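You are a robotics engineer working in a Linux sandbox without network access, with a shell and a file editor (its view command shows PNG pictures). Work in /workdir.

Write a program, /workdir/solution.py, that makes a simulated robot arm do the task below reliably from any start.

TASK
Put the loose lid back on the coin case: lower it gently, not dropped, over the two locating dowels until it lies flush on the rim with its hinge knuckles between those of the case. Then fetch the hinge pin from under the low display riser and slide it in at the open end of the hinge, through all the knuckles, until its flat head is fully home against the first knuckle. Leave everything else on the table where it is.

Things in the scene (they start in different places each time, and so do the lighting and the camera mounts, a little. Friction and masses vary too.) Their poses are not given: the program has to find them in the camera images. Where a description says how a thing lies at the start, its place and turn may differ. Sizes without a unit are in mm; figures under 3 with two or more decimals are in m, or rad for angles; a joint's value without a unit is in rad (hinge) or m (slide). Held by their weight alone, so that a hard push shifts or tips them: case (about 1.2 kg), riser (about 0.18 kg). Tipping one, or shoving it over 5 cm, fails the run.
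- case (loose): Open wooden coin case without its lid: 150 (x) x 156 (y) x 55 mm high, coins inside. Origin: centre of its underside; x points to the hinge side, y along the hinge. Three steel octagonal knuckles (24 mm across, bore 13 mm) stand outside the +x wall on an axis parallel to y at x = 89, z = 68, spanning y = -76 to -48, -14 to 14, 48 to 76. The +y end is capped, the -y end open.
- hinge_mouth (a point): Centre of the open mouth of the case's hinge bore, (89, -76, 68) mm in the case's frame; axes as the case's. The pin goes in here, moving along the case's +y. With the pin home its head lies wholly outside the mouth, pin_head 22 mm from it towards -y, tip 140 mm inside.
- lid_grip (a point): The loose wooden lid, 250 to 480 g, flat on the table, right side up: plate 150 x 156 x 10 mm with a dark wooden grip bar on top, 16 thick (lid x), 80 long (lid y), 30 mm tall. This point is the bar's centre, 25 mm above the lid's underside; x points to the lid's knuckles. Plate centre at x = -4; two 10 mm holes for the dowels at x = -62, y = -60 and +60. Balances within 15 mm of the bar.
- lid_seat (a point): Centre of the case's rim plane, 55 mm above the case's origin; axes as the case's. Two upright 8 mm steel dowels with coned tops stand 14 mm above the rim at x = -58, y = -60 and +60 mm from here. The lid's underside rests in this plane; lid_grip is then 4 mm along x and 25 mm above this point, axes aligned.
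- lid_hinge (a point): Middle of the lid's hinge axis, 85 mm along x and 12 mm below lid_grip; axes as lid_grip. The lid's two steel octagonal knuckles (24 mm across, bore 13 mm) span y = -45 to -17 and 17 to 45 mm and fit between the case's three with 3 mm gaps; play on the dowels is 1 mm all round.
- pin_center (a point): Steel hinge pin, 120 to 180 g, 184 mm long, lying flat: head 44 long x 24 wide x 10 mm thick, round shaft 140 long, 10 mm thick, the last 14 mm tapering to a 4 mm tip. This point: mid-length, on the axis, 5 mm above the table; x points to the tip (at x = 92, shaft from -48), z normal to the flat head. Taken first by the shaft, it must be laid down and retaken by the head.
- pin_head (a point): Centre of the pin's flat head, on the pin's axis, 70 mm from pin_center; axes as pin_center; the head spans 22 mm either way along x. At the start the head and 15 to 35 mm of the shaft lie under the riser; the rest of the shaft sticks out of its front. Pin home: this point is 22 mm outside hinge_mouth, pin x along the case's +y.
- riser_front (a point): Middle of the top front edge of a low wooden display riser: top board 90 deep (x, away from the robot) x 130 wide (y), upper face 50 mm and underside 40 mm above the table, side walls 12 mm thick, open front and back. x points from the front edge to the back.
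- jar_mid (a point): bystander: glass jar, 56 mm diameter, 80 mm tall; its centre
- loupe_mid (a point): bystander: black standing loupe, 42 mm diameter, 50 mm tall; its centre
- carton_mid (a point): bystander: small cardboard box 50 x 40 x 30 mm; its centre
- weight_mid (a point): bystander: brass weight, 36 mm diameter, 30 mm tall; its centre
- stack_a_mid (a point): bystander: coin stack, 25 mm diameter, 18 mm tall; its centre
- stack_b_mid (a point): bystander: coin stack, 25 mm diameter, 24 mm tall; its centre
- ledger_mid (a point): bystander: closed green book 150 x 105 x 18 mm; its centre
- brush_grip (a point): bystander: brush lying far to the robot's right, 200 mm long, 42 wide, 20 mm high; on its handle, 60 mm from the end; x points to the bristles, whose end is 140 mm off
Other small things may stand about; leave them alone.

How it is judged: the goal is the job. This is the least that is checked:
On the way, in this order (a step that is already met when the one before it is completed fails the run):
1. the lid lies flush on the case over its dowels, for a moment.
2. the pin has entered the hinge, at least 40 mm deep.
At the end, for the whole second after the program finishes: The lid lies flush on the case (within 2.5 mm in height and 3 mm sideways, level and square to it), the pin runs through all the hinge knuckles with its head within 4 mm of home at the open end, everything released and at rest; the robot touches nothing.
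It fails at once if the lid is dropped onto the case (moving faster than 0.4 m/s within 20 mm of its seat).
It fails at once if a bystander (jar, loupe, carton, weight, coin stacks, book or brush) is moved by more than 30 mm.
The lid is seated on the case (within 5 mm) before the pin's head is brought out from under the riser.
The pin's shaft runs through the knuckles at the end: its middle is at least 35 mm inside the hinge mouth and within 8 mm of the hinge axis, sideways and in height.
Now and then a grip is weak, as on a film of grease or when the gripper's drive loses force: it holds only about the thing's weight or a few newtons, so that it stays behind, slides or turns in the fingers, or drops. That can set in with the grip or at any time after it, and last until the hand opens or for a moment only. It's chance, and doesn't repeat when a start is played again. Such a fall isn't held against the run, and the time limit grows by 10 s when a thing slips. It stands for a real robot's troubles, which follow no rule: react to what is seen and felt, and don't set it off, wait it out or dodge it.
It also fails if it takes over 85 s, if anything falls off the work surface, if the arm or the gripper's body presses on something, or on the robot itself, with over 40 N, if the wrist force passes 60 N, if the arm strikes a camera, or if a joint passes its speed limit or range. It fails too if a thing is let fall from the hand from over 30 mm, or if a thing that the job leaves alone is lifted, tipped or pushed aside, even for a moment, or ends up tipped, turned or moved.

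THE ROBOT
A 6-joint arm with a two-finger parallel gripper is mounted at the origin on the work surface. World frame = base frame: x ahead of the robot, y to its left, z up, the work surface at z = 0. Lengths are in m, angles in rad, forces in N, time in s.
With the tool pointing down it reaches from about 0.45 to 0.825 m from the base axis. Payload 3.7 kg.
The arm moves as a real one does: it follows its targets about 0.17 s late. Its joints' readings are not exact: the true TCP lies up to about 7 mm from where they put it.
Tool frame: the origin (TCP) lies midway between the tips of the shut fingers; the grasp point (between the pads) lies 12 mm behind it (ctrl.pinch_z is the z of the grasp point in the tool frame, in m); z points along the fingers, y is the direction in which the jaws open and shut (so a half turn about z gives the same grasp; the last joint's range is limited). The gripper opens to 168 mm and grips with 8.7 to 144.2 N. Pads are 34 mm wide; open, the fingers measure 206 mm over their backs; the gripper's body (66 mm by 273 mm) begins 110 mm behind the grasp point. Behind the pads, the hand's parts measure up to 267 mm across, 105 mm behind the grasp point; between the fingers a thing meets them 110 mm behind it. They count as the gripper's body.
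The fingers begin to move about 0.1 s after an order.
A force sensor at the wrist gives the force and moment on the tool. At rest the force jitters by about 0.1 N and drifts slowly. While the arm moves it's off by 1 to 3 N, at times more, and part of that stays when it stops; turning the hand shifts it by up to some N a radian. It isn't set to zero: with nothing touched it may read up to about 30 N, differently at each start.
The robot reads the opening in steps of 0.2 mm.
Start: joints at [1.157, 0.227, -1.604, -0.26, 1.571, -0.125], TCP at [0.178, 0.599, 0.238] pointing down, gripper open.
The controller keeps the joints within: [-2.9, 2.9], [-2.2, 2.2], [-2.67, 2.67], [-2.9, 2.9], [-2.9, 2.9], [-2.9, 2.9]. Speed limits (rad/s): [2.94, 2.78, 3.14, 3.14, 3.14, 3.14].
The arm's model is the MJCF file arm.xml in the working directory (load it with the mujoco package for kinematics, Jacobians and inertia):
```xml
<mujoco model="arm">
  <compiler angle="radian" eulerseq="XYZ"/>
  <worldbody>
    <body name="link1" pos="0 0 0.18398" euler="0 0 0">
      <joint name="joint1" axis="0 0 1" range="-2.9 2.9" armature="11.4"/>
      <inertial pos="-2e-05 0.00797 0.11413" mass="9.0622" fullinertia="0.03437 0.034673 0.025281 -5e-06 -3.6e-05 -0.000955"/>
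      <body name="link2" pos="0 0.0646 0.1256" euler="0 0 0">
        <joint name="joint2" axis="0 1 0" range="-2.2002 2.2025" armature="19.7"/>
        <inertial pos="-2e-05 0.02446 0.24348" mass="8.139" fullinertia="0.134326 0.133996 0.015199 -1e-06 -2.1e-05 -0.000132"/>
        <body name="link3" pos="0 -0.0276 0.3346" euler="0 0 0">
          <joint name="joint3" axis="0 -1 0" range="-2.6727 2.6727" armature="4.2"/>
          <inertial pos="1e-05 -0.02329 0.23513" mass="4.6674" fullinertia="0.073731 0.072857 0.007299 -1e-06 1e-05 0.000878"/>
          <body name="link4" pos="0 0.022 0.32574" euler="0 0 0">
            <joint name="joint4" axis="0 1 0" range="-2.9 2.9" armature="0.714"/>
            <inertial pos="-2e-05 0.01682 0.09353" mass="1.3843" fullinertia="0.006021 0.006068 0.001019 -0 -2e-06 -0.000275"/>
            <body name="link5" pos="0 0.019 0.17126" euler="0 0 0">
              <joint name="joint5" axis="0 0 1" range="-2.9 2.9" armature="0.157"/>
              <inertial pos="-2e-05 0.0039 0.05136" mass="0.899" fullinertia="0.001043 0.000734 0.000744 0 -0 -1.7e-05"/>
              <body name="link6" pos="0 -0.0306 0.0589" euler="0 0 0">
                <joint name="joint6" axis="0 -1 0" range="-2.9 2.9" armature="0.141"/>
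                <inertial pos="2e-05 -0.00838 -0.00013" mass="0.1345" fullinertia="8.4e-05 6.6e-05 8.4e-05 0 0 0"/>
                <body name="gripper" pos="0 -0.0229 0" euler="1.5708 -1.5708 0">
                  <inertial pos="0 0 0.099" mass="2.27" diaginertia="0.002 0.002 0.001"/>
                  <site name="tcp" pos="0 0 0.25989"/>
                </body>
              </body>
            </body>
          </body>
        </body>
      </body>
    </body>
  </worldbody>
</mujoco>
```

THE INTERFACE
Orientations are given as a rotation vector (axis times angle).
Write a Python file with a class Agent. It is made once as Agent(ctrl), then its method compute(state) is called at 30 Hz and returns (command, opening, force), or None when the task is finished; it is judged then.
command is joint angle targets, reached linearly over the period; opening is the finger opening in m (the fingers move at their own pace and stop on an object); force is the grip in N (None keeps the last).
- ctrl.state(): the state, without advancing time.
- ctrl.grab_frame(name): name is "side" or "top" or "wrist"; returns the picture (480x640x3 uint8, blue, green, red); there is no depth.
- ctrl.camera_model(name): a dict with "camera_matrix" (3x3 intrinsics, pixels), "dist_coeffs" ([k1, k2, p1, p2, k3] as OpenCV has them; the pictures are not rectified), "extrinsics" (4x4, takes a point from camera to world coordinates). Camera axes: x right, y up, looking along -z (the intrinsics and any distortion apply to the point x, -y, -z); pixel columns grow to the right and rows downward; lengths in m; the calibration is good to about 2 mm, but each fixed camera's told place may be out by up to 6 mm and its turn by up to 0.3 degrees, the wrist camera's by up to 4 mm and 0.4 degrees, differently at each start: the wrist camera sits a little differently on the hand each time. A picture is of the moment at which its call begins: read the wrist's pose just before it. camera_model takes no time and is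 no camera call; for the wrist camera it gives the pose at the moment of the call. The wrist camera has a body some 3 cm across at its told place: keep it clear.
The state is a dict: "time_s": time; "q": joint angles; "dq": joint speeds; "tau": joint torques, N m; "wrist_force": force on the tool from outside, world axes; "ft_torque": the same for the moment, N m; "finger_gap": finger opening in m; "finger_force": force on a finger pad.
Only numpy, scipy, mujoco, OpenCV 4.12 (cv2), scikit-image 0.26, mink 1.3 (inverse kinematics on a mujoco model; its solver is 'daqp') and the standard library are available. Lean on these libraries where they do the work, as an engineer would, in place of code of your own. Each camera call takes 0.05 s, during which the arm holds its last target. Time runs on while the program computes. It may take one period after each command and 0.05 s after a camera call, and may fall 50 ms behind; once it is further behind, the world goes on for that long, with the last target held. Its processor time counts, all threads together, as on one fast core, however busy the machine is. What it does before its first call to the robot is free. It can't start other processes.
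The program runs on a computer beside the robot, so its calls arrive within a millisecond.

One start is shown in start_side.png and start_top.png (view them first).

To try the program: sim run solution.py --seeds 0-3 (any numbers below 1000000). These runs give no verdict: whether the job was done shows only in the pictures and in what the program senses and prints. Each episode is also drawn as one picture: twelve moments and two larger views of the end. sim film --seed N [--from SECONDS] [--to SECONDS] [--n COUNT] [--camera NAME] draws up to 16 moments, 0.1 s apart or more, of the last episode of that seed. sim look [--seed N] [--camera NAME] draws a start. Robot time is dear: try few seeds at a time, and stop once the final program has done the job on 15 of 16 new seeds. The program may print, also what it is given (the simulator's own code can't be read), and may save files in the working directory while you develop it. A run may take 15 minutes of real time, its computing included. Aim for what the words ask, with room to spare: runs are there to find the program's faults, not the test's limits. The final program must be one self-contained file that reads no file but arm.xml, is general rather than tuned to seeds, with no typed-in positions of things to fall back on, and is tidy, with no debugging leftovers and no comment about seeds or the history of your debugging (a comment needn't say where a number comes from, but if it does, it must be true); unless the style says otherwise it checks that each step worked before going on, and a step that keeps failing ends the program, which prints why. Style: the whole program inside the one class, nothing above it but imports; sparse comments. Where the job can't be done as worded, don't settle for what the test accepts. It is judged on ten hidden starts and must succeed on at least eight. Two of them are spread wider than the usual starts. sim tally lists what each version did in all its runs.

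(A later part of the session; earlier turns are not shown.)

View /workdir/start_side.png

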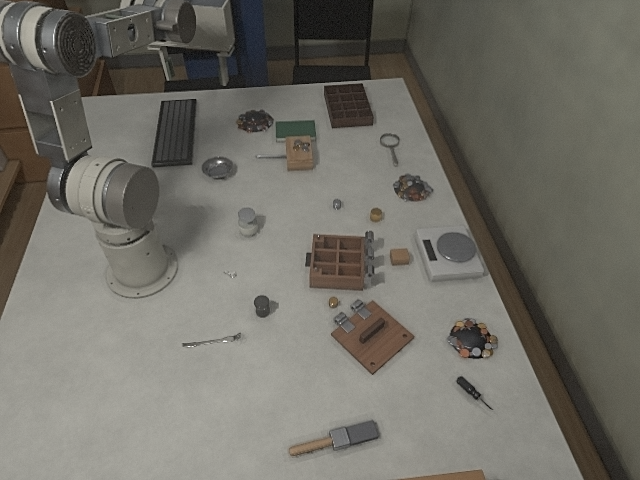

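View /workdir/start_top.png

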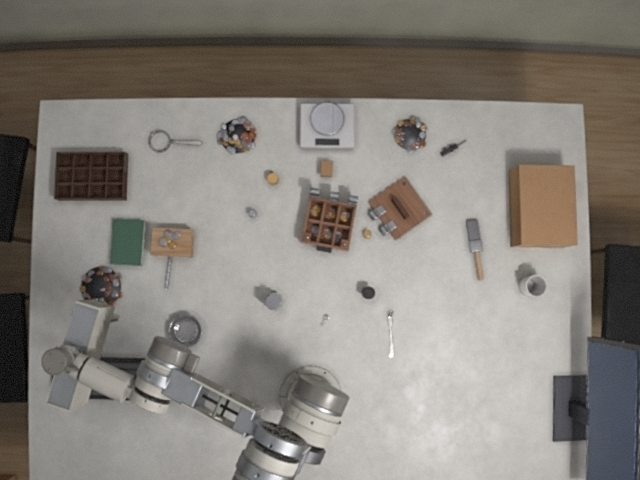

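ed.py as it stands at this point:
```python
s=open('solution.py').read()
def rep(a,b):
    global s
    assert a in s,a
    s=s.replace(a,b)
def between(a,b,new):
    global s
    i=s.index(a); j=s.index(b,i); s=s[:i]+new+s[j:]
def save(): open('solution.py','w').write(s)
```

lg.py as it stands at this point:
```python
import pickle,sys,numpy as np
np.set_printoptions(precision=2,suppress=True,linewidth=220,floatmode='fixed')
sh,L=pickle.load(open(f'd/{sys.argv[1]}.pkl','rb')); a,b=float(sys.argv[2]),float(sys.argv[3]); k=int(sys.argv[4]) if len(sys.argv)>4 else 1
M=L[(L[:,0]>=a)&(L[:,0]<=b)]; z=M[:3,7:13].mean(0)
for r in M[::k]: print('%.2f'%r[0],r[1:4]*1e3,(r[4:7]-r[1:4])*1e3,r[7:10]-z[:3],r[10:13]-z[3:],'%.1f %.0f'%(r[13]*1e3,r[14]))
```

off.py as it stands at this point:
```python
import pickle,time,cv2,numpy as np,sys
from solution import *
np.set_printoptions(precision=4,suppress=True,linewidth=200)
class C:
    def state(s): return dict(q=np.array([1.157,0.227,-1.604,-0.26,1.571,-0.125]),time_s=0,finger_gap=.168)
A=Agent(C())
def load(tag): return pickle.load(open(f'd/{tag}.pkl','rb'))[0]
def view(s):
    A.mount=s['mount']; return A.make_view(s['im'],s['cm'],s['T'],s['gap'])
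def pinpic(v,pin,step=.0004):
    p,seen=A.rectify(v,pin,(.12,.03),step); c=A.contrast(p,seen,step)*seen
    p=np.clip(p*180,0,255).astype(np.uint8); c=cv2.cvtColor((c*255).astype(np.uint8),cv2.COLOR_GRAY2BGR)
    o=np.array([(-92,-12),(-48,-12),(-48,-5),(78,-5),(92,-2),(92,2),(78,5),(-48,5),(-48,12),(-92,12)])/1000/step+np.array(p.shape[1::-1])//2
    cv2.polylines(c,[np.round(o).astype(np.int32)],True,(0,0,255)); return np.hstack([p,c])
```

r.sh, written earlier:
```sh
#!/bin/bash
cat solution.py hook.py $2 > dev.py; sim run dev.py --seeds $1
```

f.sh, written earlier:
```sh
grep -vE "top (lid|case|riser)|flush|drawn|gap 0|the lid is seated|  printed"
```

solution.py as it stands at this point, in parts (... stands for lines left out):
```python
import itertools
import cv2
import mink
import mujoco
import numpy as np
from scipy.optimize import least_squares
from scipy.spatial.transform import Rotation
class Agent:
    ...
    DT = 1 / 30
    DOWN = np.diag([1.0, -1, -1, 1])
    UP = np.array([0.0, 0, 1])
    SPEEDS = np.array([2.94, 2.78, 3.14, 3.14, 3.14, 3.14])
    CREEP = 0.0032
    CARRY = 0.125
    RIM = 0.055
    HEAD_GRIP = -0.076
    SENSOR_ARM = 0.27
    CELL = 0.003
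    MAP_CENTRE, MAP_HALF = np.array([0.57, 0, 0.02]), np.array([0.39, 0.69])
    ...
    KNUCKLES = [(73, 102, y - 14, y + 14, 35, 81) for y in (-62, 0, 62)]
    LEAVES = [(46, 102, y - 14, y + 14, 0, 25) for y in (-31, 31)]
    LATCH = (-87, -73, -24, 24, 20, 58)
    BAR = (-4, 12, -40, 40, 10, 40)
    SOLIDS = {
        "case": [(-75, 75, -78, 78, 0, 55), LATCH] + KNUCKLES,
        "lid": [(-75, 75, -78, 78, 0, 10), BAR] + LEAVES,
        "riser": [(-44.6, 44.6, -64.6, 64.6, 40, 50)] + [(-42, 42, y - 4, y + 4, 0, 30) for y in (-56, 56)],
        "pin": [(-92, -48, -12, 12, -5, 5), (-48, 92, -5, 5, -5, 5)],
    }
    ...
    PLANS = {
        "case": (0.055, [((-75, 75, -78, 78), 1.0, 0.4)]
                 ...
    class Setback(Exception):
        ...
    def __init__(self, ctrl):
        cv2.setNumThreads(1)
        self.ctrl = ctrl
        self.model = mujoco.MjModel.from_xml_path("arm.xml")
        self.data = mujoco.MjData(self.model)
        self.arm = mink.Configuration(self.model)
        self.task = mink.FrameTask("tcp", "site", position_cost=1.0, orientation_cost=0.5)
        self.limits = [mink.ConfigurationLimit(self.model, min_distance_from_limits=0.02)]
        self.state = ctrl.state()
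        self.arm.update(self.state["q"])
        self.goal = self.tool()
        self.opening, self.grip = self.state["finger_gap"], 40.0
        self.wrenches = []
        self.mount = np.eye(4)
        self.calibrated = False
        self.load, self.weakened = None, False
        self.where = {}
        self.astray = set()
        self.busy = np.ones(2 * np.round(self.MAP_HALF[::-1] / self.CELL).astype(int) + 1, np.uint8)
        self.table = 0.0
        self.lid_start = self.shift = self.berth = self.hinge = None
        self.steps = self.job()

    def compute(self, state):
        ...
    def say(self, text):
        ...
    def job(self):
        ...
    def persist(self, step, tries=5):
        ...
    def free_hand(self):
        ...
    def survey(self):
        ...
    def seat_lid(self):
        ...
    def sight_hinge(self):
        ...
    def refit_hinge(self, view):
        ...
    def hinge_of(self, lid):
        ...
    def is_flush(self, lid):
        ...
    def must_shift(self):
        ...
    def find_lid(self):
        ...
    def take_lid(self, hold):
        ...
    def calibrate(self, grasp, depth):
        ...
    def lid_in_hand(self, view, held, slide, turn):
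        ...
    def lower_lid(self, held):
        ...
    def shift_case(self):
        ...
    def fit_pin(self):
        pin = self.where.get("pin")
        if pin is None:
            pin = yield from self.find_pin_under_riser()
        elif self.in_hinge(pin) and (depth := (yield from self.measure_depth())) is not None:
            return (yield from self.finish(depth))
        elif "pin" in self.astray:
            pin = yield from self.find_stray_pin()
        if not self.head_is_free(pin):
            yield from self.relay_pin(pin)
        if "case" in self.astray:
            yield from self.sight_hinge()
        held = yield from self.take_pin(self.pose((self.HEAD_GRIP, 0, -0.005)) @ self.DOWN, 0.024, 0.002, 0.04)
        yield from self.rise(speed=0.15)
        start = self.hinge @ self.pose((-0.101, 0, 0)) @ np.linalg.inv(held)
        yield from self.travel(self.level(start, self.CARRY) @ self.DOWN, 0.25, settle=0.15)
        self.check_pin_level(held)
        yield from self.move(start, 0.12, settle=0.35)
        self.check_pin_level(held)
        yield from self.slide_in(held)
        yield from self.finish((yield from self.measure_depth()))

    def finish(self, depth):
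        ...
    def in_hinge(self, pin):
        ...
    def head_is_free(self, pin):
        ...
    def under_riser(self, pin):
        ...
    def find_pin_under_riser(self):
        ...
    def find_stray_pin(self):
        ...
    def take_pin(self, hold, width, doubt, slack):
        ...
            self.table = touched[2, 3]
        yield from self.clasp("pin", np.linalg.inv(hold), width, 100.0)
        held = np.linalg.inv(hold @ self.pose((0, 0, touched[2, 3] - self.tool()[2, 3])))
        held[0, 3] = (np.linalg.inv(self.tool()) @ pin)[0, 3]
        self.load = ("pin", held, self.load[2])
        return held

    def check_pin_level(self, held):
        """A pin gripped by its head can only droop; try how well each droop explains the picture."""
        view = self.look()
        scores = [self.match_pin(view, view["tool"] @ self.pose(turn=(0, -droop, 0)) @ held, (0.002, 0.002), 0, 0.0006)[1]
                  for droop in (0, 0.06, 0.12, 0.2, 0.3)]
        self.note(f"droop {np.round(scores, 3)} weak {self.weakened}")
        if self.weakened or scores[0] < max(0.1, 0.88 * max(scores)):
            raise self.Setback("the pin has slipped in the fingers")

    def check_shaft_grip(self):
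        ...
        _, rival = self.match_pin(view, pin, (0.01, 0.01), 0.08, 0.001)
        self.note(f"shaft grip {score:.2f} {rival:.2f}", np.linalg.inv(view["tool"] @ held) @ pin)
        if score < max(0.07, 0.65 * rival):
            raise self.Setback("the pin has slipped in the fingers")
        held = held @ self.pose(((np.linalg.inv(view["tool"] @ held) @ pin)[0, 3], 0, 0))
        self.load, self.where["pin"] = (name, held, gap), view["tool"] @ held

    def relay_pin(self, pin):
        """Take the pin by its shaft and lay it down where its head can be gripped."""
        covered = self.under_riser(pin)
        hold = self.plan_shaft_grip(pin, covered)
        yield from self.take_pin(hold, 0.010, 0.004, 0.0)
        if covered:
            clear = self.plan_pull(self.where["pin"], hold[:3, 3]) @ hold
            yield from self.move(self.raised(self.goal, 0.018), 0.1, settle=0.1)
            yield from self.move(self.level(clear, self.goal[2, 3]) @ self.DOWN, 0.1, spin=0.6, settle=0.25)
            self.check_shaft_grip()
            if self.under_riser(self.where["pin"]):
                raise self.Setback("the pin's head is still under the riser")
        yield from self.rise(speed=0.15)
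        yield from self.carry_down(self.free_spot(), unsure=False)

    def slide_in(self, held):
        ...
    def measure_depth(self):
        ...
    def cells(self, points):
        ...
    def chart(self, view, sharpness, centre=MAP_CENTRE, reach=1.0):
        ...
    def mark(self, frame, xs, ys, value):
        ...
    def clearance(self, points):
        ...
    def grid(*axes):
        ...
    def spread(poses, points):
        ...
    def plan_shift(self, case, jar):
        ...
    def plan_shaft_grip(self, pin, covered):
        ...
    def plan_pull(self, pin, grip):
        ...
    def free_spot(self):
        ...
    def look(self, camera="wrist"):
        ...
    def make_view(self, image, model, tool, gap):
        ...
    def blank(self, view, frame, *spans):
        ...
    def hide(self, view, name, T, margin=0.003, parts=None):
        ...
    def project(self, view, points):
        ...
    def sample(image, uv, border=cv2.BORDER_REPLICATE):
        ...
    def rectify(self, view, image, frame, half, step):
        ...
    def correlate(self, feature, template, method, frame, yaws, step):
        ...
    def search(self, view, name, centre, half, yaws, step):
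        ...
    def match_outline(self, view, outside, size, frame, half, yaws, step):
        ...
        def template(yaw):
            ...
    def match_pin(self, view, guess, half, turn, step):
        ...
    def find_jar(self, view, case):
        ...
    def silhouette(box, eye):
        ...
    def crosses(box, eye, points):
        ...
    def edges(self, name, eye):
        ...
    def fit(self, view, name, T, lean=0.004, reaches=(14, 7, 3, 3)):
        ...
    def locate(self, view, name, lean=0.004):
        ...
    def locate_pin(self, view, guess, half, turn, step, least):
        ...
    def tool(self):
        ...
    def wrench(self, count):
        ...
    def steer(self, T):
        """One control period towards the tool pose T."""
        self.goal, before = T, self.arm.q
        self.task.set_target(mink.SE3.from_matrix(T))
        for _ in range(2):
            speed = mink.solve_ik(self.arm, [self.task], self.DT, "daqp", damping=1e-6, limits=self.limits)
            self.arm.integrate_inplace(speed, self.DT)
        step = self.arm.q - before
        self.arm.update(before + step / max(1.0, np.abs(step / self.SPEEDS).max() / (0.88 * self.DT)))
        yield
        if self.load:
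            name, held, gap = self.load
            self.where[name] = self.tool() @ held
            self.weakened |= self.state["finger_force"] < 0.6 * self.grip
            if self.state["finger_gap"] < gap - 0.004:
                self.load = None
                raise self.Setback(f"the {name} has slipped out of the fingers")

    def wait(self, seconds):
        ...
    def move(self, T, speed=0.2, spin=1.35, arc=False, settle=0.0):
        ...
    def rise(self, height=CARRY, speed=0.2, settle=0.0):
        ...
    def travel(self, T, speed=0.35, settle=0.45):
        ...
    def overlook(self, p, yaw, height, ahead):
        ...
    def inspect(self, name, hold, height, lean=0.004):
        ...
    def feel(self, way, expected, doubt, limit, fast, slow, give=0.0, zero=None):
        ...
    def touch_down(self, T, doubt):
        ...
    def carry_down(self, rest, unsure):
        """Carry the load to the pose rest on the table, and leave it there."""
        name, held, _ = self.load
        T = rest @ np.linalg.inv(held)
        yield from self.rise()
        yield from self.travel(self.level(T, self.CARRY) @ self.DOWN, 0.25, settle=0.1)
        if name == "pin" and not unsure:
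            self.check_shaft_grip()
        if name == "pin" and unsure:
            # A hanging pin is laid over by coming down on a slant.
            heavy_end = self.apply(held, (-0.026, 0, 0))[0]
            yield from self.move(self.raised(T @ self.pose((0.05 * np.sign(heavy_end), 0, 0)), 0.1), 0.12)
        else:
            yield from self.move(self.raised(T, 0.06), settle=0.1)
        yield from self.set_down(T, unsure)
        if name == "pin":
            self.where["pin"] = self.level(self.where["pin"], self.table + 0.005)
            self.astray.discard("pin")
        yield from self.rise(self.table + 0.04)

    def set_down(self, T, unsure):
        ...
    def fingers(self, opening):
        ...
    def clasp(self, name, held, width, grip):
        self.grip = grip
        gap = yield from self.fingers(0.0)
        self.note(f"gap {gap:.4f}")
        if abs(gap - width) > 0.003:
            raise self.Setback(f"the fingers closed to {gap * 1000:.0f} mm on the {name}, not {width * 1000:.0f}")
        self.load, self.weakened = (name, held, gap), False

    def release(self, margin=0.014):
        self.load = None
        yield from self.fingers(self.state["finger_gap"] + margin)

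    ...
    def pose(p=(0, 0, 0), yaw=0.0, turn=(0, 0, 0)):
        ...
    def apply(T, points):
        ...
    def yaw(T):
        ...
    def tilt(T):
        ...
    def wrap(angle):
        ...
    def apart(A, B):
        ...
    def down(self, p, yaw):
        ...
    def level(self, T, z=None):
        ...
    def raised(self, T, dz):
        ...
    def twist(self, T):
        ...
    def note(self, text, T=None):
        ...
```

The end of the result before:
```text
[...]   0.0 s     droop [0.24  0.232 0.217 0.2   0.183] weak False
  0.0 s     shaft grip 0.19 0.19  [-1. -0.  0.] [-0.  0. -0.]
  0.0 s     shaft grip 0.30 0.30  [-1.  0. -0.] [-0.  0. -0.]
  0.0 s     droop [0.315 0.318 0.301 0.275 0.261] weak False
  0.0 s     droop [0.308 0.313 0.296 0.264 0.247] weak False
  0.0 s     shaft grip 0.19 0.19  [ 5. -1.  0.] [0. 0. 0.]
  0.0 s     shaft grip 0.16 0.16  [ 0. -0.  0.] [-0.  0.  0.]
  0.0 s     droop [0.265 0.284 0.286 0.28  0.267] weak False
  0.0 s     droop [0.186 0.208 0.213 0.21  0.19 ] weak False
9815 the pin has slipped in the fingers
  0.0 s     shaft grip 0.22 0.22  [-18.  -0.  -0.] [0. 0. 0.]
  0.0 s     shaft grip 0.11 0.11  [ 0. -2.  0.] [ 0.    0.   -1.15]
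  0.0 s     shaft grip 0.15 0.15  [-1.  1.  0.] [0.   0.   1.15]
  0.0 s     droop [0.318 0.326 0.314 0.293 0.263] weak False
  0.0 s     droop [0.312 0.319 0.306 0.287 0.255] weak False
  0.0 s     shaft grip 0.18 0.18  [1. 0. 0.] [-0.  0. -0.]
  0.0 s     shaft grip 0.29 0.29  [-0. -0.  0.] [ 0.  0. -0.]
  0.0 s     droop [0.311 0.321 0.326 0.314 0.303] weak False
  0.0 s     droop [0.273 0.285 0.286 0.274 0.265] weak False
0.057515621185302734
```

```bash
cd /workdir; python - <<'E'
from ed import *
between("        yield from self.rise(speed=0.15)\n        start = self.hinge","        yield from self.slide_in(held)\n        yield from self.finish","""        yield from self.rise(speed=0.15)
        yield from self.present_pin(held)
""")
between("    def check_pin_level(","    def relay_pin(",'''    def check_pin_grip(self, slide):
        """Check that the pin still sits in the fingers as it was taken, give or take slide along its axis."""
        view, (name, held, gap) = self.look(), self.load
        expected = view["tool"] @ held
        pin, score = self.match_pin(view, expected, (slide, 0.002), 0.02 if slide else 0.008, 0.001)
        _, rival = self.match_pin(view, pin, (0.006, 0.01), 0.08, 0.001)
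        self.note(f"pin grip {score:.2f} {rival:.2f}", np.linalg.inv(expected) @ pin)
        if score < max(0.07, 0.65 * rival):
            raise self.Setback("the pin has slipped in the fingers")
        held = held @ self.pose(((np.linalg.inv(expected) @ pin)[0, 3], 0, 0))
        self.load, self.where["pin"] = (name, held, gap), view["tool"] @ held

    def present_pin(self, held):
        """Bring the tip before the hinge's mouth by way of the first knuckle's top, which lifts a drooping pin."""
        tip_at = lambda depth, dz: self.hinge @ self.pose((depth - 0.092, 0, dz)) @ np.linalg.inv(held)
        yield from self.travel(tip_at(-0.01, 0.065), 0.25, settle=0.1)
        self.check_pin_grip(0.0)
        yield from self.move(tip_at(0.024, 0.05), 0.15, settle=0.25)
        zero = self.wrench(3)
        yield from self.move(tip_at(0.024, 0.0185), 0.08, settle=0.35)
        lifting = (self.wrench(3) - zero)[3:] @ -self.hinge[:3, 1]
        self.note(f"lifting {lifting:.3f}")
        if lifting > 0.2:
            self.say("levelling the pin on the knuckle")
            yield from self.move(tip_at(0.024, 0.0165), 0.02)
            for self.grip in (15.0, 100.0):
                yield from self.wait(0.4)
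        if self.state["finger_force"] < 0.6 * self.grip:
            raise self.Setback("the grip on the pin is weak")
        yield from self.move(tip_at(-0.008, 0.022), 0.12)
        yield from self.move(tip_at(-0.008, 0), 0.1, settle=0.35)

''')
rep("self.check_shaft_grip()","self.check_pin_grip(0.025)")
rep("""            self.weakened |= self.state["finger_force"] < 0.6 * self.grip
""","")
rep("        self.load, self.weakened = (name, held, gap), False\n","        self.load = (name, held, gap)\n")
rep("        self.load, self.weakened = None, False\n","        self.load = None\n")
save()
E
cat > x_slip.py <<'E'
    PLAN = {'5342': ('head', 0.3, 0.0012, 4), '6812': ('lid', 2.2, 0.004, 14), '2537': ('shaft', 3.2, 0.004, 14), '4279': ('head', 8.0, 0.006, 45)}
    t0 = None; done = 0
    def meddle(self, r):
        kind, delay, extra, ticks = self.PLAN.get(self.tag, (None, 0, 0, 0))
        if r is None or self.done >= ticks: return r
        if self.t0 is None and self.load and kind == ('lid' if self.load[0] == 'lid' else 'head' if self.load[2] > .02 else 'shaft'):
            self.t0 = self.state['time_s']; self.g0 = self.load[2]
        if self.t0 is not None and self.state['time_s'] > self.t0 + delay:
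            if not self.done: self.note('MEDDLE', self.tool())
            self.done += 1
            return r[0], self.g0 + extra, r[2]
        return r
E
./r.sh 0,32,48,38 x_slip.py | ./f.sh | grep -vE "case [01]|jar|mount|hover|riser"
```

```text
seed 0: ran (74.86 s, 2.86 s of it while the program computed)
  peaks (forces smoothed over 0.04 s; joint_speed as a share of its limit): {'wrist_N': 17.25, 'joint_speed': 0.77}
    TAG 5342
      6.6 s     lid 0.93  [ 489.9 -380.8   -4.1] [ -0.13   0.48 -18.97]
     10.7 s     touch late -0.0006376703382192719
     12.4 s     held 0.92  [ 0.  -0.1 -0.4] [-0.23 -0.21  0.01]
     14.1 s     held 0.91  [ 0.1 -0.4 -0.2] [-0.08  0.04 -0.03]
     17.8 s     seat late -0.0012710965000907806
     19.6 s     lid 0.91  [547.2 -66.8  51.4] [ -0.04  -0.01 -11.89]
     20.7 s     lid 0.83  [548.9 -65.5  52.8] [  0.06   0.31 -12.  ]
     23.5 s     pin 0.31  [550.6 283.7   1.4] [  0.     0.   149.67]
     24.6 s     pin 0.31  [550.6 283.7   1.4] [  0.     0.   148.81]
     27.8 s     touch late -0.00011636806906738933
     28.3 s     pull [-0.0728  0.      0.    ] cost 0.000
     29.9 s     pin grip 0.14 0.14  [ 1. -1. -0.] [ 0.    0.   -1.15]
     30.8 s     spot [ 0.72   -0.265   0.9687] room 0.063
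     33.5 s     pin grip 0.23 0.23  [-1.  0. -0.] [ 0.  0. -0.]
     37.4 s     laid late 0.0009743594376105946
     41.1 s     pin 0.38  [ 720.2 -271.8    0.5] [ 0.    0.   54.05]
     43.7 s     touch late -0.0004273653254464882
     44.5 s     MEDDLE  [ 674.6 -332.6    0.7] [-179.79    0.01   54.04]
     44.8 s  trying again: the pin has slipped out of the fingers
     47.3 s     stray pin 0.42  [ 719.8 -271.5    0.9] [ 0.    0.   54.04]
     47.3 s     stray pin 0.34  [ 738.7 -266.7   66.4] [ 0.    0.   51.19]
     47.3 s     pin 0.46  [ 719.8 -271.5    0.9] [ 0.    0.   55.57]
     50.0 s     pin 0.42  [ 726.7 -279.9    0.9] [ 0.    0.   56.43]
     51.5 s     touch late -0.00831259009712497
     51.5 s  trying again: the fingertips did not find the surface
     53.8 s     stray pin 0.42  [ 721.9 -273.7    0.9] [ 0.    0.   53.57]
     53.8 s     stray pin 0.33  [ 738.5 -266.7   66.4] [ 0.    0.   53.57]
     53.8 s     pin 0.44  [ 720.7 -272.8    0.9] [ 0.    0.   53.57]
     56.5 s     pin 0.42  [ 726.4 -278.8    0.9] [ 0.    0.   51.57]
     59.3 s     touch late 2.7763404350927834e-05
     61.3 s     pin grip 0.30 0.32  [0. 1. 0.] [0.   0.   0.46]
     63.0 s     lifting 0.024
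     71.5 s     home late 0.00023621204870746815
     71.5 s     tip [140.5134  -1.5536   0.2967]
     73.5 s     lid 0.86  [548.  -65.4  52.6] [  0.23   0.26 -11.85]
     73.5 s     depth 0.11  [140.    0.5  -1. ] [0. 0. 0.]
     73.5 s  the pin is home
seed 32: ran (57.13 s, 1.43 s of it while the program computed)
  peaks (forces smoothed over 0.04 s; joint_speed as a share of its limit): {'wrist_N': 6.77, 'joint_speed': 0.73}
    TAG 6812
      6.9 s     lid 0.91  [454.6 303.4  -3.6] [ -0.39   0.28 -43.82]
     11.1 s     touch late -0.00029881745511266267
     12.9 s     held 0.89  [ 0.  -0.2 -0.1] [-0.56 -0.1   0.04]
     13.9 s     MEDDLE  [507.5 132.6 125.8] [-179.96    0.03   60.01]
     14.6 s  trying again: the lid has slipped out of the fingers
     16.9 s     stray lid 0.60  [ 447.1 -117.7   19.3] [ 2.67 -1.46 82.92]
     16.9 s     stray lid 0.76  [ 451.6 -111.4   40.1] [-0.29 -1.53 -6.47]
     16.9 s     stray lid 0.76  [ 451.6 -111.4   40.1] [-0.28 -1.5  -6.47]
     19.1 s     lid 0.76  [ 453.3 -111.5   40.4] [-0.17  0.81 -6.56]
     24.8 s     touch late None
     24.8 s  trying again: the fingertips did not find the surface
     27.2 s     stray lid 0.65  [ 448.2 -118.5   21.3] [ 1.77 -1.01 83.09]
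     27.2 s     stray lid 0.79  [ 451.9 -111.8   39.9] [-0.18 -0.71 -6.46]
     27.2 s     stray lid 0.79  [ 451.9 -111.8   39.9] [-0.18 -0.72 -6.46]
     29.4 s     lid 0.77  [ 453.2 -111.5   40.6] [-0.31  0.84 -6.56]
     35.2 s     touch late None
     35.2 s  trying again: the fingertips did not find the surface
     37.6 s     stray lid 0.63  [ 448.1 -118.7   20.7] [ 2.29 -1.39 82.97]
     37.6 s     stray lid 0.78  [ 451.9 -111.8   39.9] [-0.18 -0.75 -6.46]
     37.6 s     stray lid 0.78  [ 451.9 -111.8   39.9] [-0.19 -0.78 -6.45]
     39.8 s     lid 0.76  [ 453.2 -111.5   40.6] [-0.36  0.72 -6.58]
     45.5 s     touch late None
     45.5 s  trying again: the fingertips did not find the surface
     47.9 s     stray lid 0.66  [ 448.1 -118.6   21. ] [ 1.95 -1.07 83.05]
     47.9 s     stray lid 0.78  [ 451.9 -111.8   39.8] [-0.18 -0.7  -6.45]
     47.9 s     stray lid 0.78  [ 451.9 -111.8   39.9] [-0.18 -0.72 -6.45]
     50.1 s     lid 0.76  [ 453.3 -111.5   40.6] [-0.26  0.84 -6.55]
     55.8 s     touch late None
     55.8 s  giving up: the fingertips did not find the surface
seed 48: ran (55.41 s, 1.74 s of it while the program computed)
  peaks (forces smoothed over 0.04 s; joint_speed as a share of its limit): {'wrist_N': 22.1, 'joint_speed': 0.73}
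    TAG 2537
      6.4 s     lid 0.98  [451.1 302.7  -6.1] [ -0.27   0.33 -31.98]
      9.8 s     touch late -0.0027723740504666944
     11.6 s     held 0.91  [-0.1 -0.1 -0.2] [-0.29 -0.92  0.05]
     13.6 s     held 0.89  [-0.  -0.5 -0.2] [-0.2  -0.65 -0.02]
     17.4 s     seat late -0.0011860905937731495
     19.2 s     lid 0.88  [616.8  53.5  51.9] [0.02 0.08 3.66]
     20.4 s     lid 0.82  [617.6  54.6  51.7] [0.14 0.3  3.65]
     22.4 s     pin 0.30  [ 500.  -314.4    1. ] [  0.     0.   149.55]
     23.5 s     pin 0.26  [ 500.  -314.5    1. ] [  0.     0.   149.55]
     26.6 s     touch late -0.0005435867706271025
     27.1 s     pull [-0.083  0.     0.   ] cost 0.000
     28.8 s     pin grip 0.18 0.18  [ 5. -0. -0.] [-0.  0.  0.]
     29.7 s     spot [0.465  0.035  1.6345] room 0.066
     30.3 s     MEDDLE  [ 455.  -172.3  123.6] [179.95   0.14 -48.07]
     31.0 s  trying again: the pin has slipped out of the fingers
     33.2 s     stray pin 0.40  [494.4 -33.7   1.5] [  0.     0.   117.88]
     33.2 s     stray pin 0.34  [497.7 -13.3  66.9] [  0.     0.   117.88]
     33.2 s     pin 0.43  [499.7 -30.8   1.5] [  0.     0.   116.35]
     36.5 s     pin 0.43  [491.3 -25.8   1.5] [  0.     0.   117.78]
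     39.1 s     touch late -0.00035582067488754143
     41.6 s     pin grip 0.27 0.28  [0. 0. 0.] [-0.  0.  0.]
     43.3 s     lifting 1.823
     43.3 s  levelling the pin on the knuckle
     52.1 s     home late -0.0005866822952233786
     52.1 s     tip [139.4752  -0.023   -0.1031]
     54.1 s     lid 0.89  [617.8  54.9  53.6] [ 0.33 -0.11  3.82]
     54.1 s     depth 0.11  [138.5   1.   -1. ] [ 0.  0. -0.]
     54.1 s  the pin is home
seed 38: ran (71.07 s, 0.48 s of it while the program computed)
  peaks (forces smoothed over 0.04 s; joint_speed as a share of its limit): {'wrist_N': 21.28, 'joint_speed': 0.78}
    TAG 4279
      7.9 s     lid 0.91  [601.5 246.4  -3.6] [  -0.     -0.28 -161.88]
     12.2 s     touch late 2.8197554714698425e-05
     14.0 s     held 0.91  [-0.2 -0.1 -0.4] [-0.12 -1.07  0.06]
     17.1 s     held 0.70  [ 0.2 -0.1  0.3] [0.15 0.64 0.  ]
     20.7 s     seat late -0.001632331971948918
     22.5 s     lid 0.88  [521.4   7.   51.1] [-0.43  0.07  2.27]
     23.6 s     lid 0.83  [522.5   8.5  51.4] [0.19 0.2  2.28]
     25.7 s     pin 0.22  [ 495.7 -267.7    0.9] [  0.     0.   142.01]
     26.8 s     pin 0.16  [ 496.2 -267.1    0.9] [  0.     0.   142.01]
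     29.8 s     touch late -0.0008745728983121856
     30.3 s     pull [-0.0738 -0.075   0.5236] cost 0.141
     32.3 s     pin grip 0.25 0.25  [-6. -1. -0.] [0. 0. 0.]
     33.2 s     spot [ 0.42  -0.295  1.218] room 0.063
     34.8 s     pin grip 0.31 0.31  [-0. -1. -0.] [ 0.  0. -0.]
     38.3 s     laid late 8.538270087327104e-05
     42.0 s     pin 0.41  [ 414.6 -297.2    1.7] [ 0.    0.   69.78]
     44.7 s     touch late -0.000245585089270528
     47.3 s     pin grip 0.30 0.35  [-0. -2.  0.] [ 0.    0.   -0.46]
     49.0 s     lifting 0.021
     53.2 s     MEDDLE  [ 618.1 -178.9   60. ] [179.99  -0.01  92.28]
     54.9 s  trying again: the pin has slipped out of the fingers
     56.8 s     lid 0.82  [522.    8.   51.6] [ 0.18 -0.23  2.63]
     56.8 s     depth 0.25  [65.5  1.  -1. ] [ 0.  0. -0.]
     56.8 s  the pin is 74 mm short of home
     58.9 s  trying again: the fingers closed to 0 mm on the pin, not 24
     60.4 s     lid 0.84  [522.4   7.9  51.4] [ 0.18 -0.14  2.64]
     60.4 s     depth 0.23  [66.   1.5 -1. ] [ 0.  0. -0.]
     60.4 s  the pin is 74 mm short of home
     62.5 s  trying again: the fingers closed to 0 mm on the pin, not 24
     64.0 s     lid 0.82  [521.6   8.2  52.2] [ 0.17 -0.25  2.51]
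     64.0 s     depth 0.27  [65.5 -0.5 -1. ] [ 0.  0. -0.]
     64.0 s  the pin is 74 mm short of home
     66.2 s  trying again: the fingers closed to 0 mm on the pin, not 24
     67.6 s     lid 0.83  [522.8   7.9  51.7] [ 0.18 -0.11  2.61]
     67.6 s     depth 0.23  [65.5  2.  -1. ] [0. 0. 0.]
     67.6 s  the pin is 75 mm short of home
     69.8 s  giving up: the fingers closed to 0 mm on the pin, not 24
4 run
```

```bash
cd /workdir; python lg.py 5342 50.9 51.6 1; python lg.py 2537 39.5 44.6 4; python lg.py 4279 56.8 59 4; python - <<'E'
from off import *
o=[]
S=load('4279'); o+=[s['im'] for s in S if round(s['t'],1) in (56.8,)]
S=load('6812'); o+=[s['im'] for s in S if round(s['t'],1) in (16.9,)]
S=load('2537'); o+=[S[-1]['im']]
cv2.imwrite('m.png',np.hstack(o))
E
sim film --seed 38 --from 53 --to 59 --n 8 --camera wrist
```

View /workdir/m.png

```text
50.91 [ 685.11 -343.49   20.40] [ 1.25 -1.06 21.04] [-0.45 -0.51  0.98] [-0.00 -0.00  0.01] 38.0 0
50.94 [ 685.11 -343.49   17.67] [ 0.77 -0.75 19.57] [ 0.10  0.07 -0.22] [-0.00 -0.00 -0.00] 38.0 0
50.98 [ 685.11 -343.49   15.26] [ 0.33 -0.47 17.80] [ 0.35  0.44 -0.75] [ 0.00  0.01 -0.01] 38.0 0
51.01 [ 685.11 -343.49   13.13] [-0.03 -0.24 15.90] [ 1.15  0.26 -0.54] [-0.00  0.01  0.00] 38.0 0
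51.04 [ 685.11 -343.49   11.25] [-0.31 -0.06 14.00] [ 0.66 -0.42 -1.00] [-0.00 -0.01 -0.00] 38.0 0
51.08 [ 685.11 -343.49    9.59] [-0.51  0.07 12.21] [ 1.26  0.02 -0.61] [-0.01 -0.02  0.01] 38.0 0
51.11 [ 685.11 -343.49    8.13] [-0.64  0.15 10.60] [ 0.06 -0.58 -1.45] [-0.01  0.00 -0.01] 38.0 0
51.14 [ 685.11 -343.49    6.83] [-0.71  0.19  9.21] [-0.14  0.22 -0.88] [-0.02  0.01  0.00] 38.0 0
51.17 [ 685.13 -343.49    5.69] [-0.72  0.19  8.06] [ 0.45  0.21 -1.02] [ 0.00 -0.01 -0.00] 38.0 0
51.21 [ 685.14 -343.48    4.67] [-0.67  0.15  7.14] [ 1.26 -0.59 -0.39] [-0.01 -0.01 -0.01] 38.0 0
51.24 [ 685.15 -343.48    3.78] [-0.59  0.07  6.42] [0.50 0.14 0.01] [-0.01 -0.01 -0.00] 38.0 0
51.27 [ 685.15 -343.47    2.99] [-0.47 -0.01  5.85] [ 0.69 -0.16  0.06] [ 0.00 -0.00 -0.01] 38.0 0
51.31 [ 685.15 -343.45    2.30] [-0.34 -0.11  5.39] [ 0.93 -0.43  0.27] [ 0.00 -0.02 -0.00] 38.0 0
51.34 [ 685.14 -343.43    1.68] [-0.20 -0.21  5.00] [ 1.01 -0.11 -0.19] [ 0.00 -0.02 -0.01] 38.0 0
51.38 [ 685.12 -343.41    1.14] [-0.08 -0.30  4.64] [ 1.43 -0.36 -0.06] [-0.02 -0.03 -0.00] 38.0 0
51.41 [ 685.10 -343.38    0.66] [ 0.02 -0.37  4.30] [ 0.71 -0.08 -0.32] [-0.01 -0.01  0.00] 38.0 0
51.44 [ 685.10 -343.38    5.25] [ 0.11 -0.43 -1.00] [0.12 0.42 3.74] [0.21 0.32 0.00] 38.0 2
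51.48 [ 685.10 -343.38    4.25] [ 0.45 -0.64 -0.27] [-1.52  1.66 15.47] [0.57 0.93 0.04] 38.0 8
51.51 [ 685.10 -343.38    4.37] [ 0.84 -0.89 -0.42] [-1.62  1.49 17.24] [0.61 1.00 0.03] 38.0 9
51.54 [ 685.10 -343.38    5.15] [ 0.93 -0.95 -1.13] [-1.63  1.41 14.46] [0.52 0.87 0.03] 38.0 8
51.58 [ 685.10 -343.38    7.06] [ 0.93 -0.95 -2.89] [0.20 0.86 7.75] [0.26 0.40 0.02] 38.0 5
39.51 [526.71 -93.03  -1.79] [-0.20  0.17 -0.53] [ 0.55 -0.56  0.15] [-0.03 -0.10 -0.08] 23.7 30
39.64 [526.71 -93.03  -1.38] [-0.28  0.18 -0.80] [-0.44 -0.03 -0.14] [-0.04  0.05  0.03] 23.4 100
39.77 [526.71 -93.03   7.01] [-0.45  0.24 -9.06] [ 0.22  0.35 -0.60] [-0.02  0.03  0.03] 23.7 36
39.91 [526.71 -93.03  29.44] [ -1.85   0.70 -28.14] [-0.16  0.44 -2.29] [-0.03  0.04  0.04] 23.7 35
40.04 [526.71 -93.03  61.60] [ -2.76   1.01 -44.79] [-0.95  0.58 -2.07] [-0.03  0.06  0.03] 23.2 100
40.17 [526.71 -93.03  93.76] [ -1.49   0.59 -47.94] [-0.30  0.70 -0.02] [-0.04  0.04  0.03] 23.2 100
40.31 [526.71 -93.03 116.19] [  0.39  -0.04 -35.96] [-1.20  0.36  0.41] [-0.05  0.04  0.03] 23.2 100
40.44 [526.71 -93.03 124.59] [  1.55  -0.42 -15.83] [0.11 0.83 0.98] [-0.03  0.06  0.03] 23.2 100
40.58 [527.31 -93.27 125.00] [ 1.00 -0.19 -1.35] [ 0.69 -0.00  1.97] [-0.02  0.08  0.03] 23.2 100
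40.71 [539.48 -98.32 125.05] [-12.15   5.18   0.13] [-1.11  0.04 -0.70] [0.01 0.18 0.04] 23.2 100
40.84 [ 572.29 -112.66  125.18] [-38.02  16.88   0.30] [-3.15  0.21 -0.38] [0.10 0.35 0.05] 23.2 100
40.98 [ 619.89 -135.43  125.38] [-60.94  29.23   1.65] [-2.20  2.35 -1.99] [0.11 0.38 0.06] 23.2 100
41.11 [ 668.60 -161.23  125.58] [-68.61  36.11   1.39] [ 0.10 -0.90  1.53] [0.06 0.18 0.05] 23.2 100
41.24 [ 704.63 -182.02  125.73] [-57.13  32.60  -0.64] [ 0.12 -0.71  0.01] [-0.07 -0.08  0.07] 23.2 100
41.38 [ 720.82 -191.85  125.80] [-32.85  19.48  -3.59] [ 3.21 -1.32 -0.79] [-0.21 -0.27  0.07] 23.2 100
41.51 [ 722.60 -192.95  125.80] [-10.94   6.00  -6.25] [ 1.93 -0.62 -1.76] [-0.27 -0.27  0.08] 23.2 100
41.69 [ 722.55 -192.16  125.45] [-2.16  0.08 -4.22] [0.03 0.77 0.09] [-0.06  0.01  0.10] 23.2 100
41.83 [ 721.80 -180.47  120.28] [  0.08 -12.10   4.88] [-0.95  0.13 -0.45] [-0.15  0.08  0.09] 23.2 100
41.96 [ 720.75 -163.93  112.97] [  1.73 -23.06  11.06] [-0.45 -1.71  1.05] [-0.29  0.02  0.09] 23.2 100
42.09 [ 720.44 -159.02  110.80] [  0.47 -11.72   5.25] [ 0.26  1.85 -1.32] [0.03 0.08 0.09] 23.2 100
42.23 [ 720.44 -159.02  110.80] [-0.05 -0.31  0.58] [-0.26  2.43 -0.93] [0.15 0.07 0.09] 23.2 100
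42.36 [ 720.44 -159.02  110.80] [0.32 0.68 0.31] [-0.52  0.26 -0.05] [-0.07  0.06  0.10] 23.2 100
42.49 [ 720.44 -159.02  108.40] [0.25 0.21 2.66] [-0.23  0.04  0.01] [-0.07  0.07  0.11] 23.2 100
42.62 [ 720.44 -159.02   98.31] [ 0.57 -0.26 12.51] [-0.28 -0.37  0.78] [-0.06  0.07  0.10] 23.2 100
42.76 [ 720.44 -159.02   85.91] [ 1.04 -0.45 18.84] [0.24 0.06 0.97] [-0.06  0.07  0.09] 23.2 100
42.89 [ 720.44 -159.02   79.67] [-0.12 -0.06 11.24] [ 1.07 -0.37 -0.15] [-0.07  0.08  0.10] 23.2 100
43.02 [ 720.44 -159.02   79.30] [-0.35  0.25  1.79] [-2.13 -1.84  8.20] [1.06 0.54 0.30] 23.2 100
43.16 [ 720.44 -159.02   79.30] [0.86 0.41 0.98] [-2.17  0.44 11.28] [1.66 0.72 0.37] 23.2 100
43.29 [ 720.44 -159.02   79.30] [1.14 0.39 1.13] [-2.55  0.62 10.87] [1.71 0.76 0.39] 23.2 100
43.42 [ 720.44 -159.02   78.67] [1.19 0.39 1.78] [-2.64  0.99 10.69] [1.73 0.75 0.38] 23.2 100
43.56 [ 720.44 -159.02   77.42] [1.35 0.35 3.04] [-2.24  0.69 10.90] [1.74 0.71 0.37] 23.2 100
43.69 [ 720.44 -159.02   77.30] [1.04 0.08 1.92] [-0.39  0.10 -0.39] [0.03 0.08 0.08] 23.9 15
43.83 [ 720.44 -159.02   77.30] [-0.11  0.20 -0.36] [-0.13 -0.50  1.35] [0.21 0.00 0.06] 23.9 15
43.96 [ 720.44 -159.02   77.30] [-0.08  0.17 -0.42] [-0.02  0.29  1.66] [0.33 0.04 0.08] 23.9 15
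44.09 [ 720.44 -159.02   77.30] [-0.13  0.03 -0.43] [-0.54  0.30  1.78] [0.35 0.08 0.09] 23.2 100
44.23 [ 720.44 -159.02   77.30] [-0.13  0.02 -0.43] [-0.28  0.56  1.54] [0.38 0.08 0.09] 23.2 100
44.36 [ 720.44 -159.02   77.30] [-0.15 -0.04 -0.43] [-0.42  0.32  1.70] [0.36 0.06 0.10] 23.2 100
44.49 [ 720.47 -159.64   77.41] [-0.20  0.56 -0.53] [-0.01  0.15  1.76] [0.36 0.06 0.08] 23.2 100
56.85 [ 616.45 -114.32  169.26] [-0.51  0.46 -0.72] [0.21 0.09 0.24] [-0.01  0.00 -0.00] 110.0 0
56.98 [ 616.86 -122.35  155.97] [-0.81  8.36 12.69] [-0.43  0.66 -0.58] [ 0.07  0.09 -0.01] 104.8 0
57.12 [ 617.74 -139.88  126.98] [ 1.18 21.32 38.13] [1.03 2.41 3.00] [ 0.18 -0.04  0.01] 85.5 0
57.25 [ 618.62 -157.41   97.99] [ 0.88 25.10 44.39] [2.45 1.51 1.19] [ 0.07 -0.02  0.00] 64.8 0
57.38 [ 619.03 -165.45   84.69] [-0.49 15.11 26.04] [ 0.09 -0.04 -1.91] [-0.18 -0.04 -0.02] 44.0 0
57.52 [ 619.05 -165.89   83.66] [-2.27  3.20  3.92] [ 0.21 -1.41 -2.82] [-0.33 -0.02 -0.03] 36.5 0
57.65 [ 619.05 -165.89   78.42] [-1.04  0.19  4.89] [ 0.06  0.00 -1.08] [-0.14 -0.01 -0.04] 36.1 0
57.78 [ 619.05 -165.89   67.48] [ 1.62 -0.57 16.57] [0.04 0.46 1.85] [-0.12 -0.05 -0.03] 36.1 0
57.92 [ 619.05 -165.89   57.49] [ 1.39 -0.32 17.33] [-0.10  1.56 -0.15] [-0.10 -0.05 -0.01] 36.1 0
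58.05 [ 619.05 -165.89   53.99] [-0.33  0.42  7.15] [-0.18  0.20 -1.58] [-0.10 -0.03 -0.01] 36.1 0
58.18 [ 619.05 -165.89   53.95] [-0.95  0.68 -0.10] [ 0.23  0.10 -0.95] [-0.10 -0.02 -0.02] 36.1 0
58.32 [ 619.05 -165.89   53.95] [-0.08  0.31 -0.13] [ 0.12  0.21 -0.33] [-0.10 -0.05 -0.03] 36.1 0
58.45 [ 619.05 -165.89   53.95] [0.14 0.21 0.05] [0.11 0.22 0.06] [-0.10 -0.04 -0.03] 36.1 0
58.58 [ 619.05 -165.89   53.95] [0.19 0.20 0.08] [0.18 0.12 0.09] [-0.10 -0.04 -0.03] 26.4 0
58.72 [ 619.05 -165.89   53.95] [0.12 0.23 0.07] [0.54 0.21 0.19] [-0.13 -0.14 -0.04] 6.4 0
58.85 [ 619.05 -165.89   53.95] [0.23 0.17 0.21] [ 0.69 -0.81  0.69] [-0.29 -0.20 -0.04] 0.4 0
58.98 [ 619.05 -165.89   56.90] [ 0.22  0.12 -2.72] [ 0.63 -0.38  0.58] [-0.23 -0.22 -0.05] 0.4 0
picture: /workdir/pics/part_0_38.png
```

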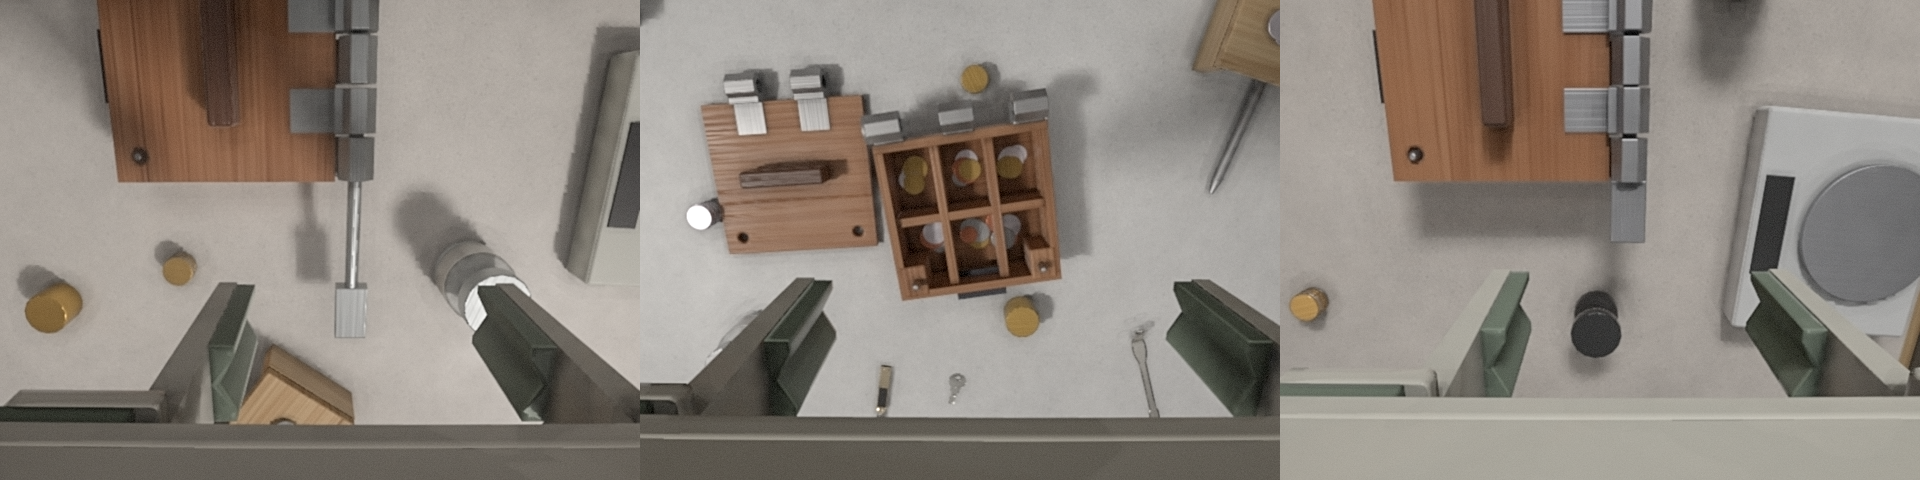

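View /workdir/pics/part_0_38.png

```bash
cd /workdir; python - <<'E'
from off import *
o=[]
def draw(s,T):
    v=view(s); q=np.array([(-92,-12,4),(-48,-12,4),(-48,-5,4),(78,-5,4),(92,-2,4),(92,2,4),(78,5,4),(-48,5,4),(-48,12,4),(-92,12,4)])/1000
    im=cv2.resize(s['im'],None,fx=2,fy=2,interpolation=cv2.INTER_CUBIC); uv=A.project(v,A.apply(T,q))*2+.5
    cv2.polylines(im,[np.round(uv).astype(np.int32)],True,(0,0,255)); c=int(np.clip(uv[:,0].mean(),160,1120)); o.append(im[:720,c-160:c+160])
S=load('5342')
for t,p,y in ((41.1,(720.2,-271.8,.5),54.05),(50.0,(726.7,-279.9,.9),56.43),(56.5,(726.4,-278.8,.9),51.57)):
    s=[s for s in S if round(s['t'],1)==t][0]; draw(s,A.pose(np.array(p)/1000,np.radians(y))); print(s['T'][:3,3],np.degrees(A.yaw(s['T'])))
for t in ('2537','5342'): o.append(cv2.resize(load(t)[-1]['im'][120:264,315:379],None,fx=5,fy=5,interpolation=cv2.INTER_CUBIC))
cv2.imwrite('m.png',np.hstack(o))
E
```

View /workdir/m.png

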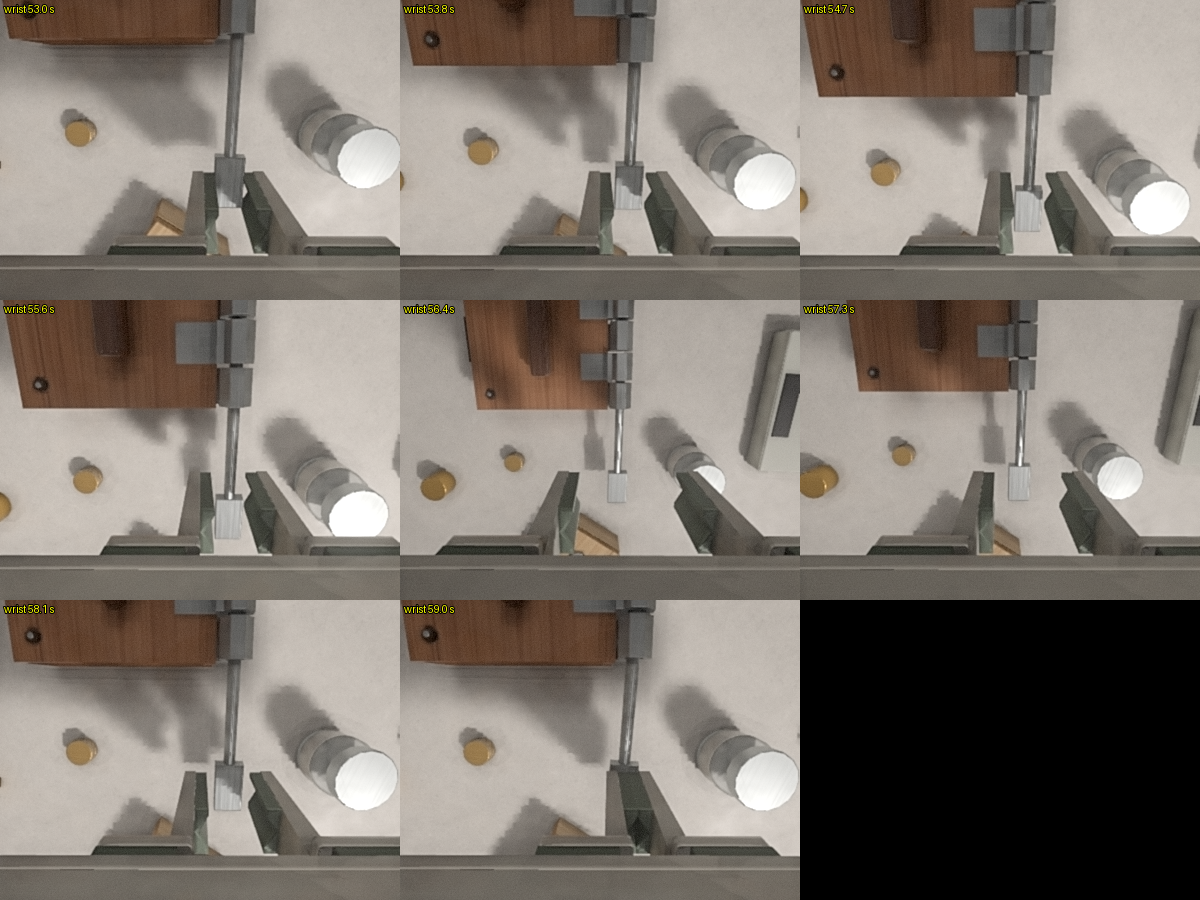

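```text
[ 0.6767 -0.3285  0.0803] 55.47528428362202
[ 0.6776 -0.3338  0.0822] 55.548880775218414
[ 0.676  -0.3342  0.0822] 53.48904016535361
```

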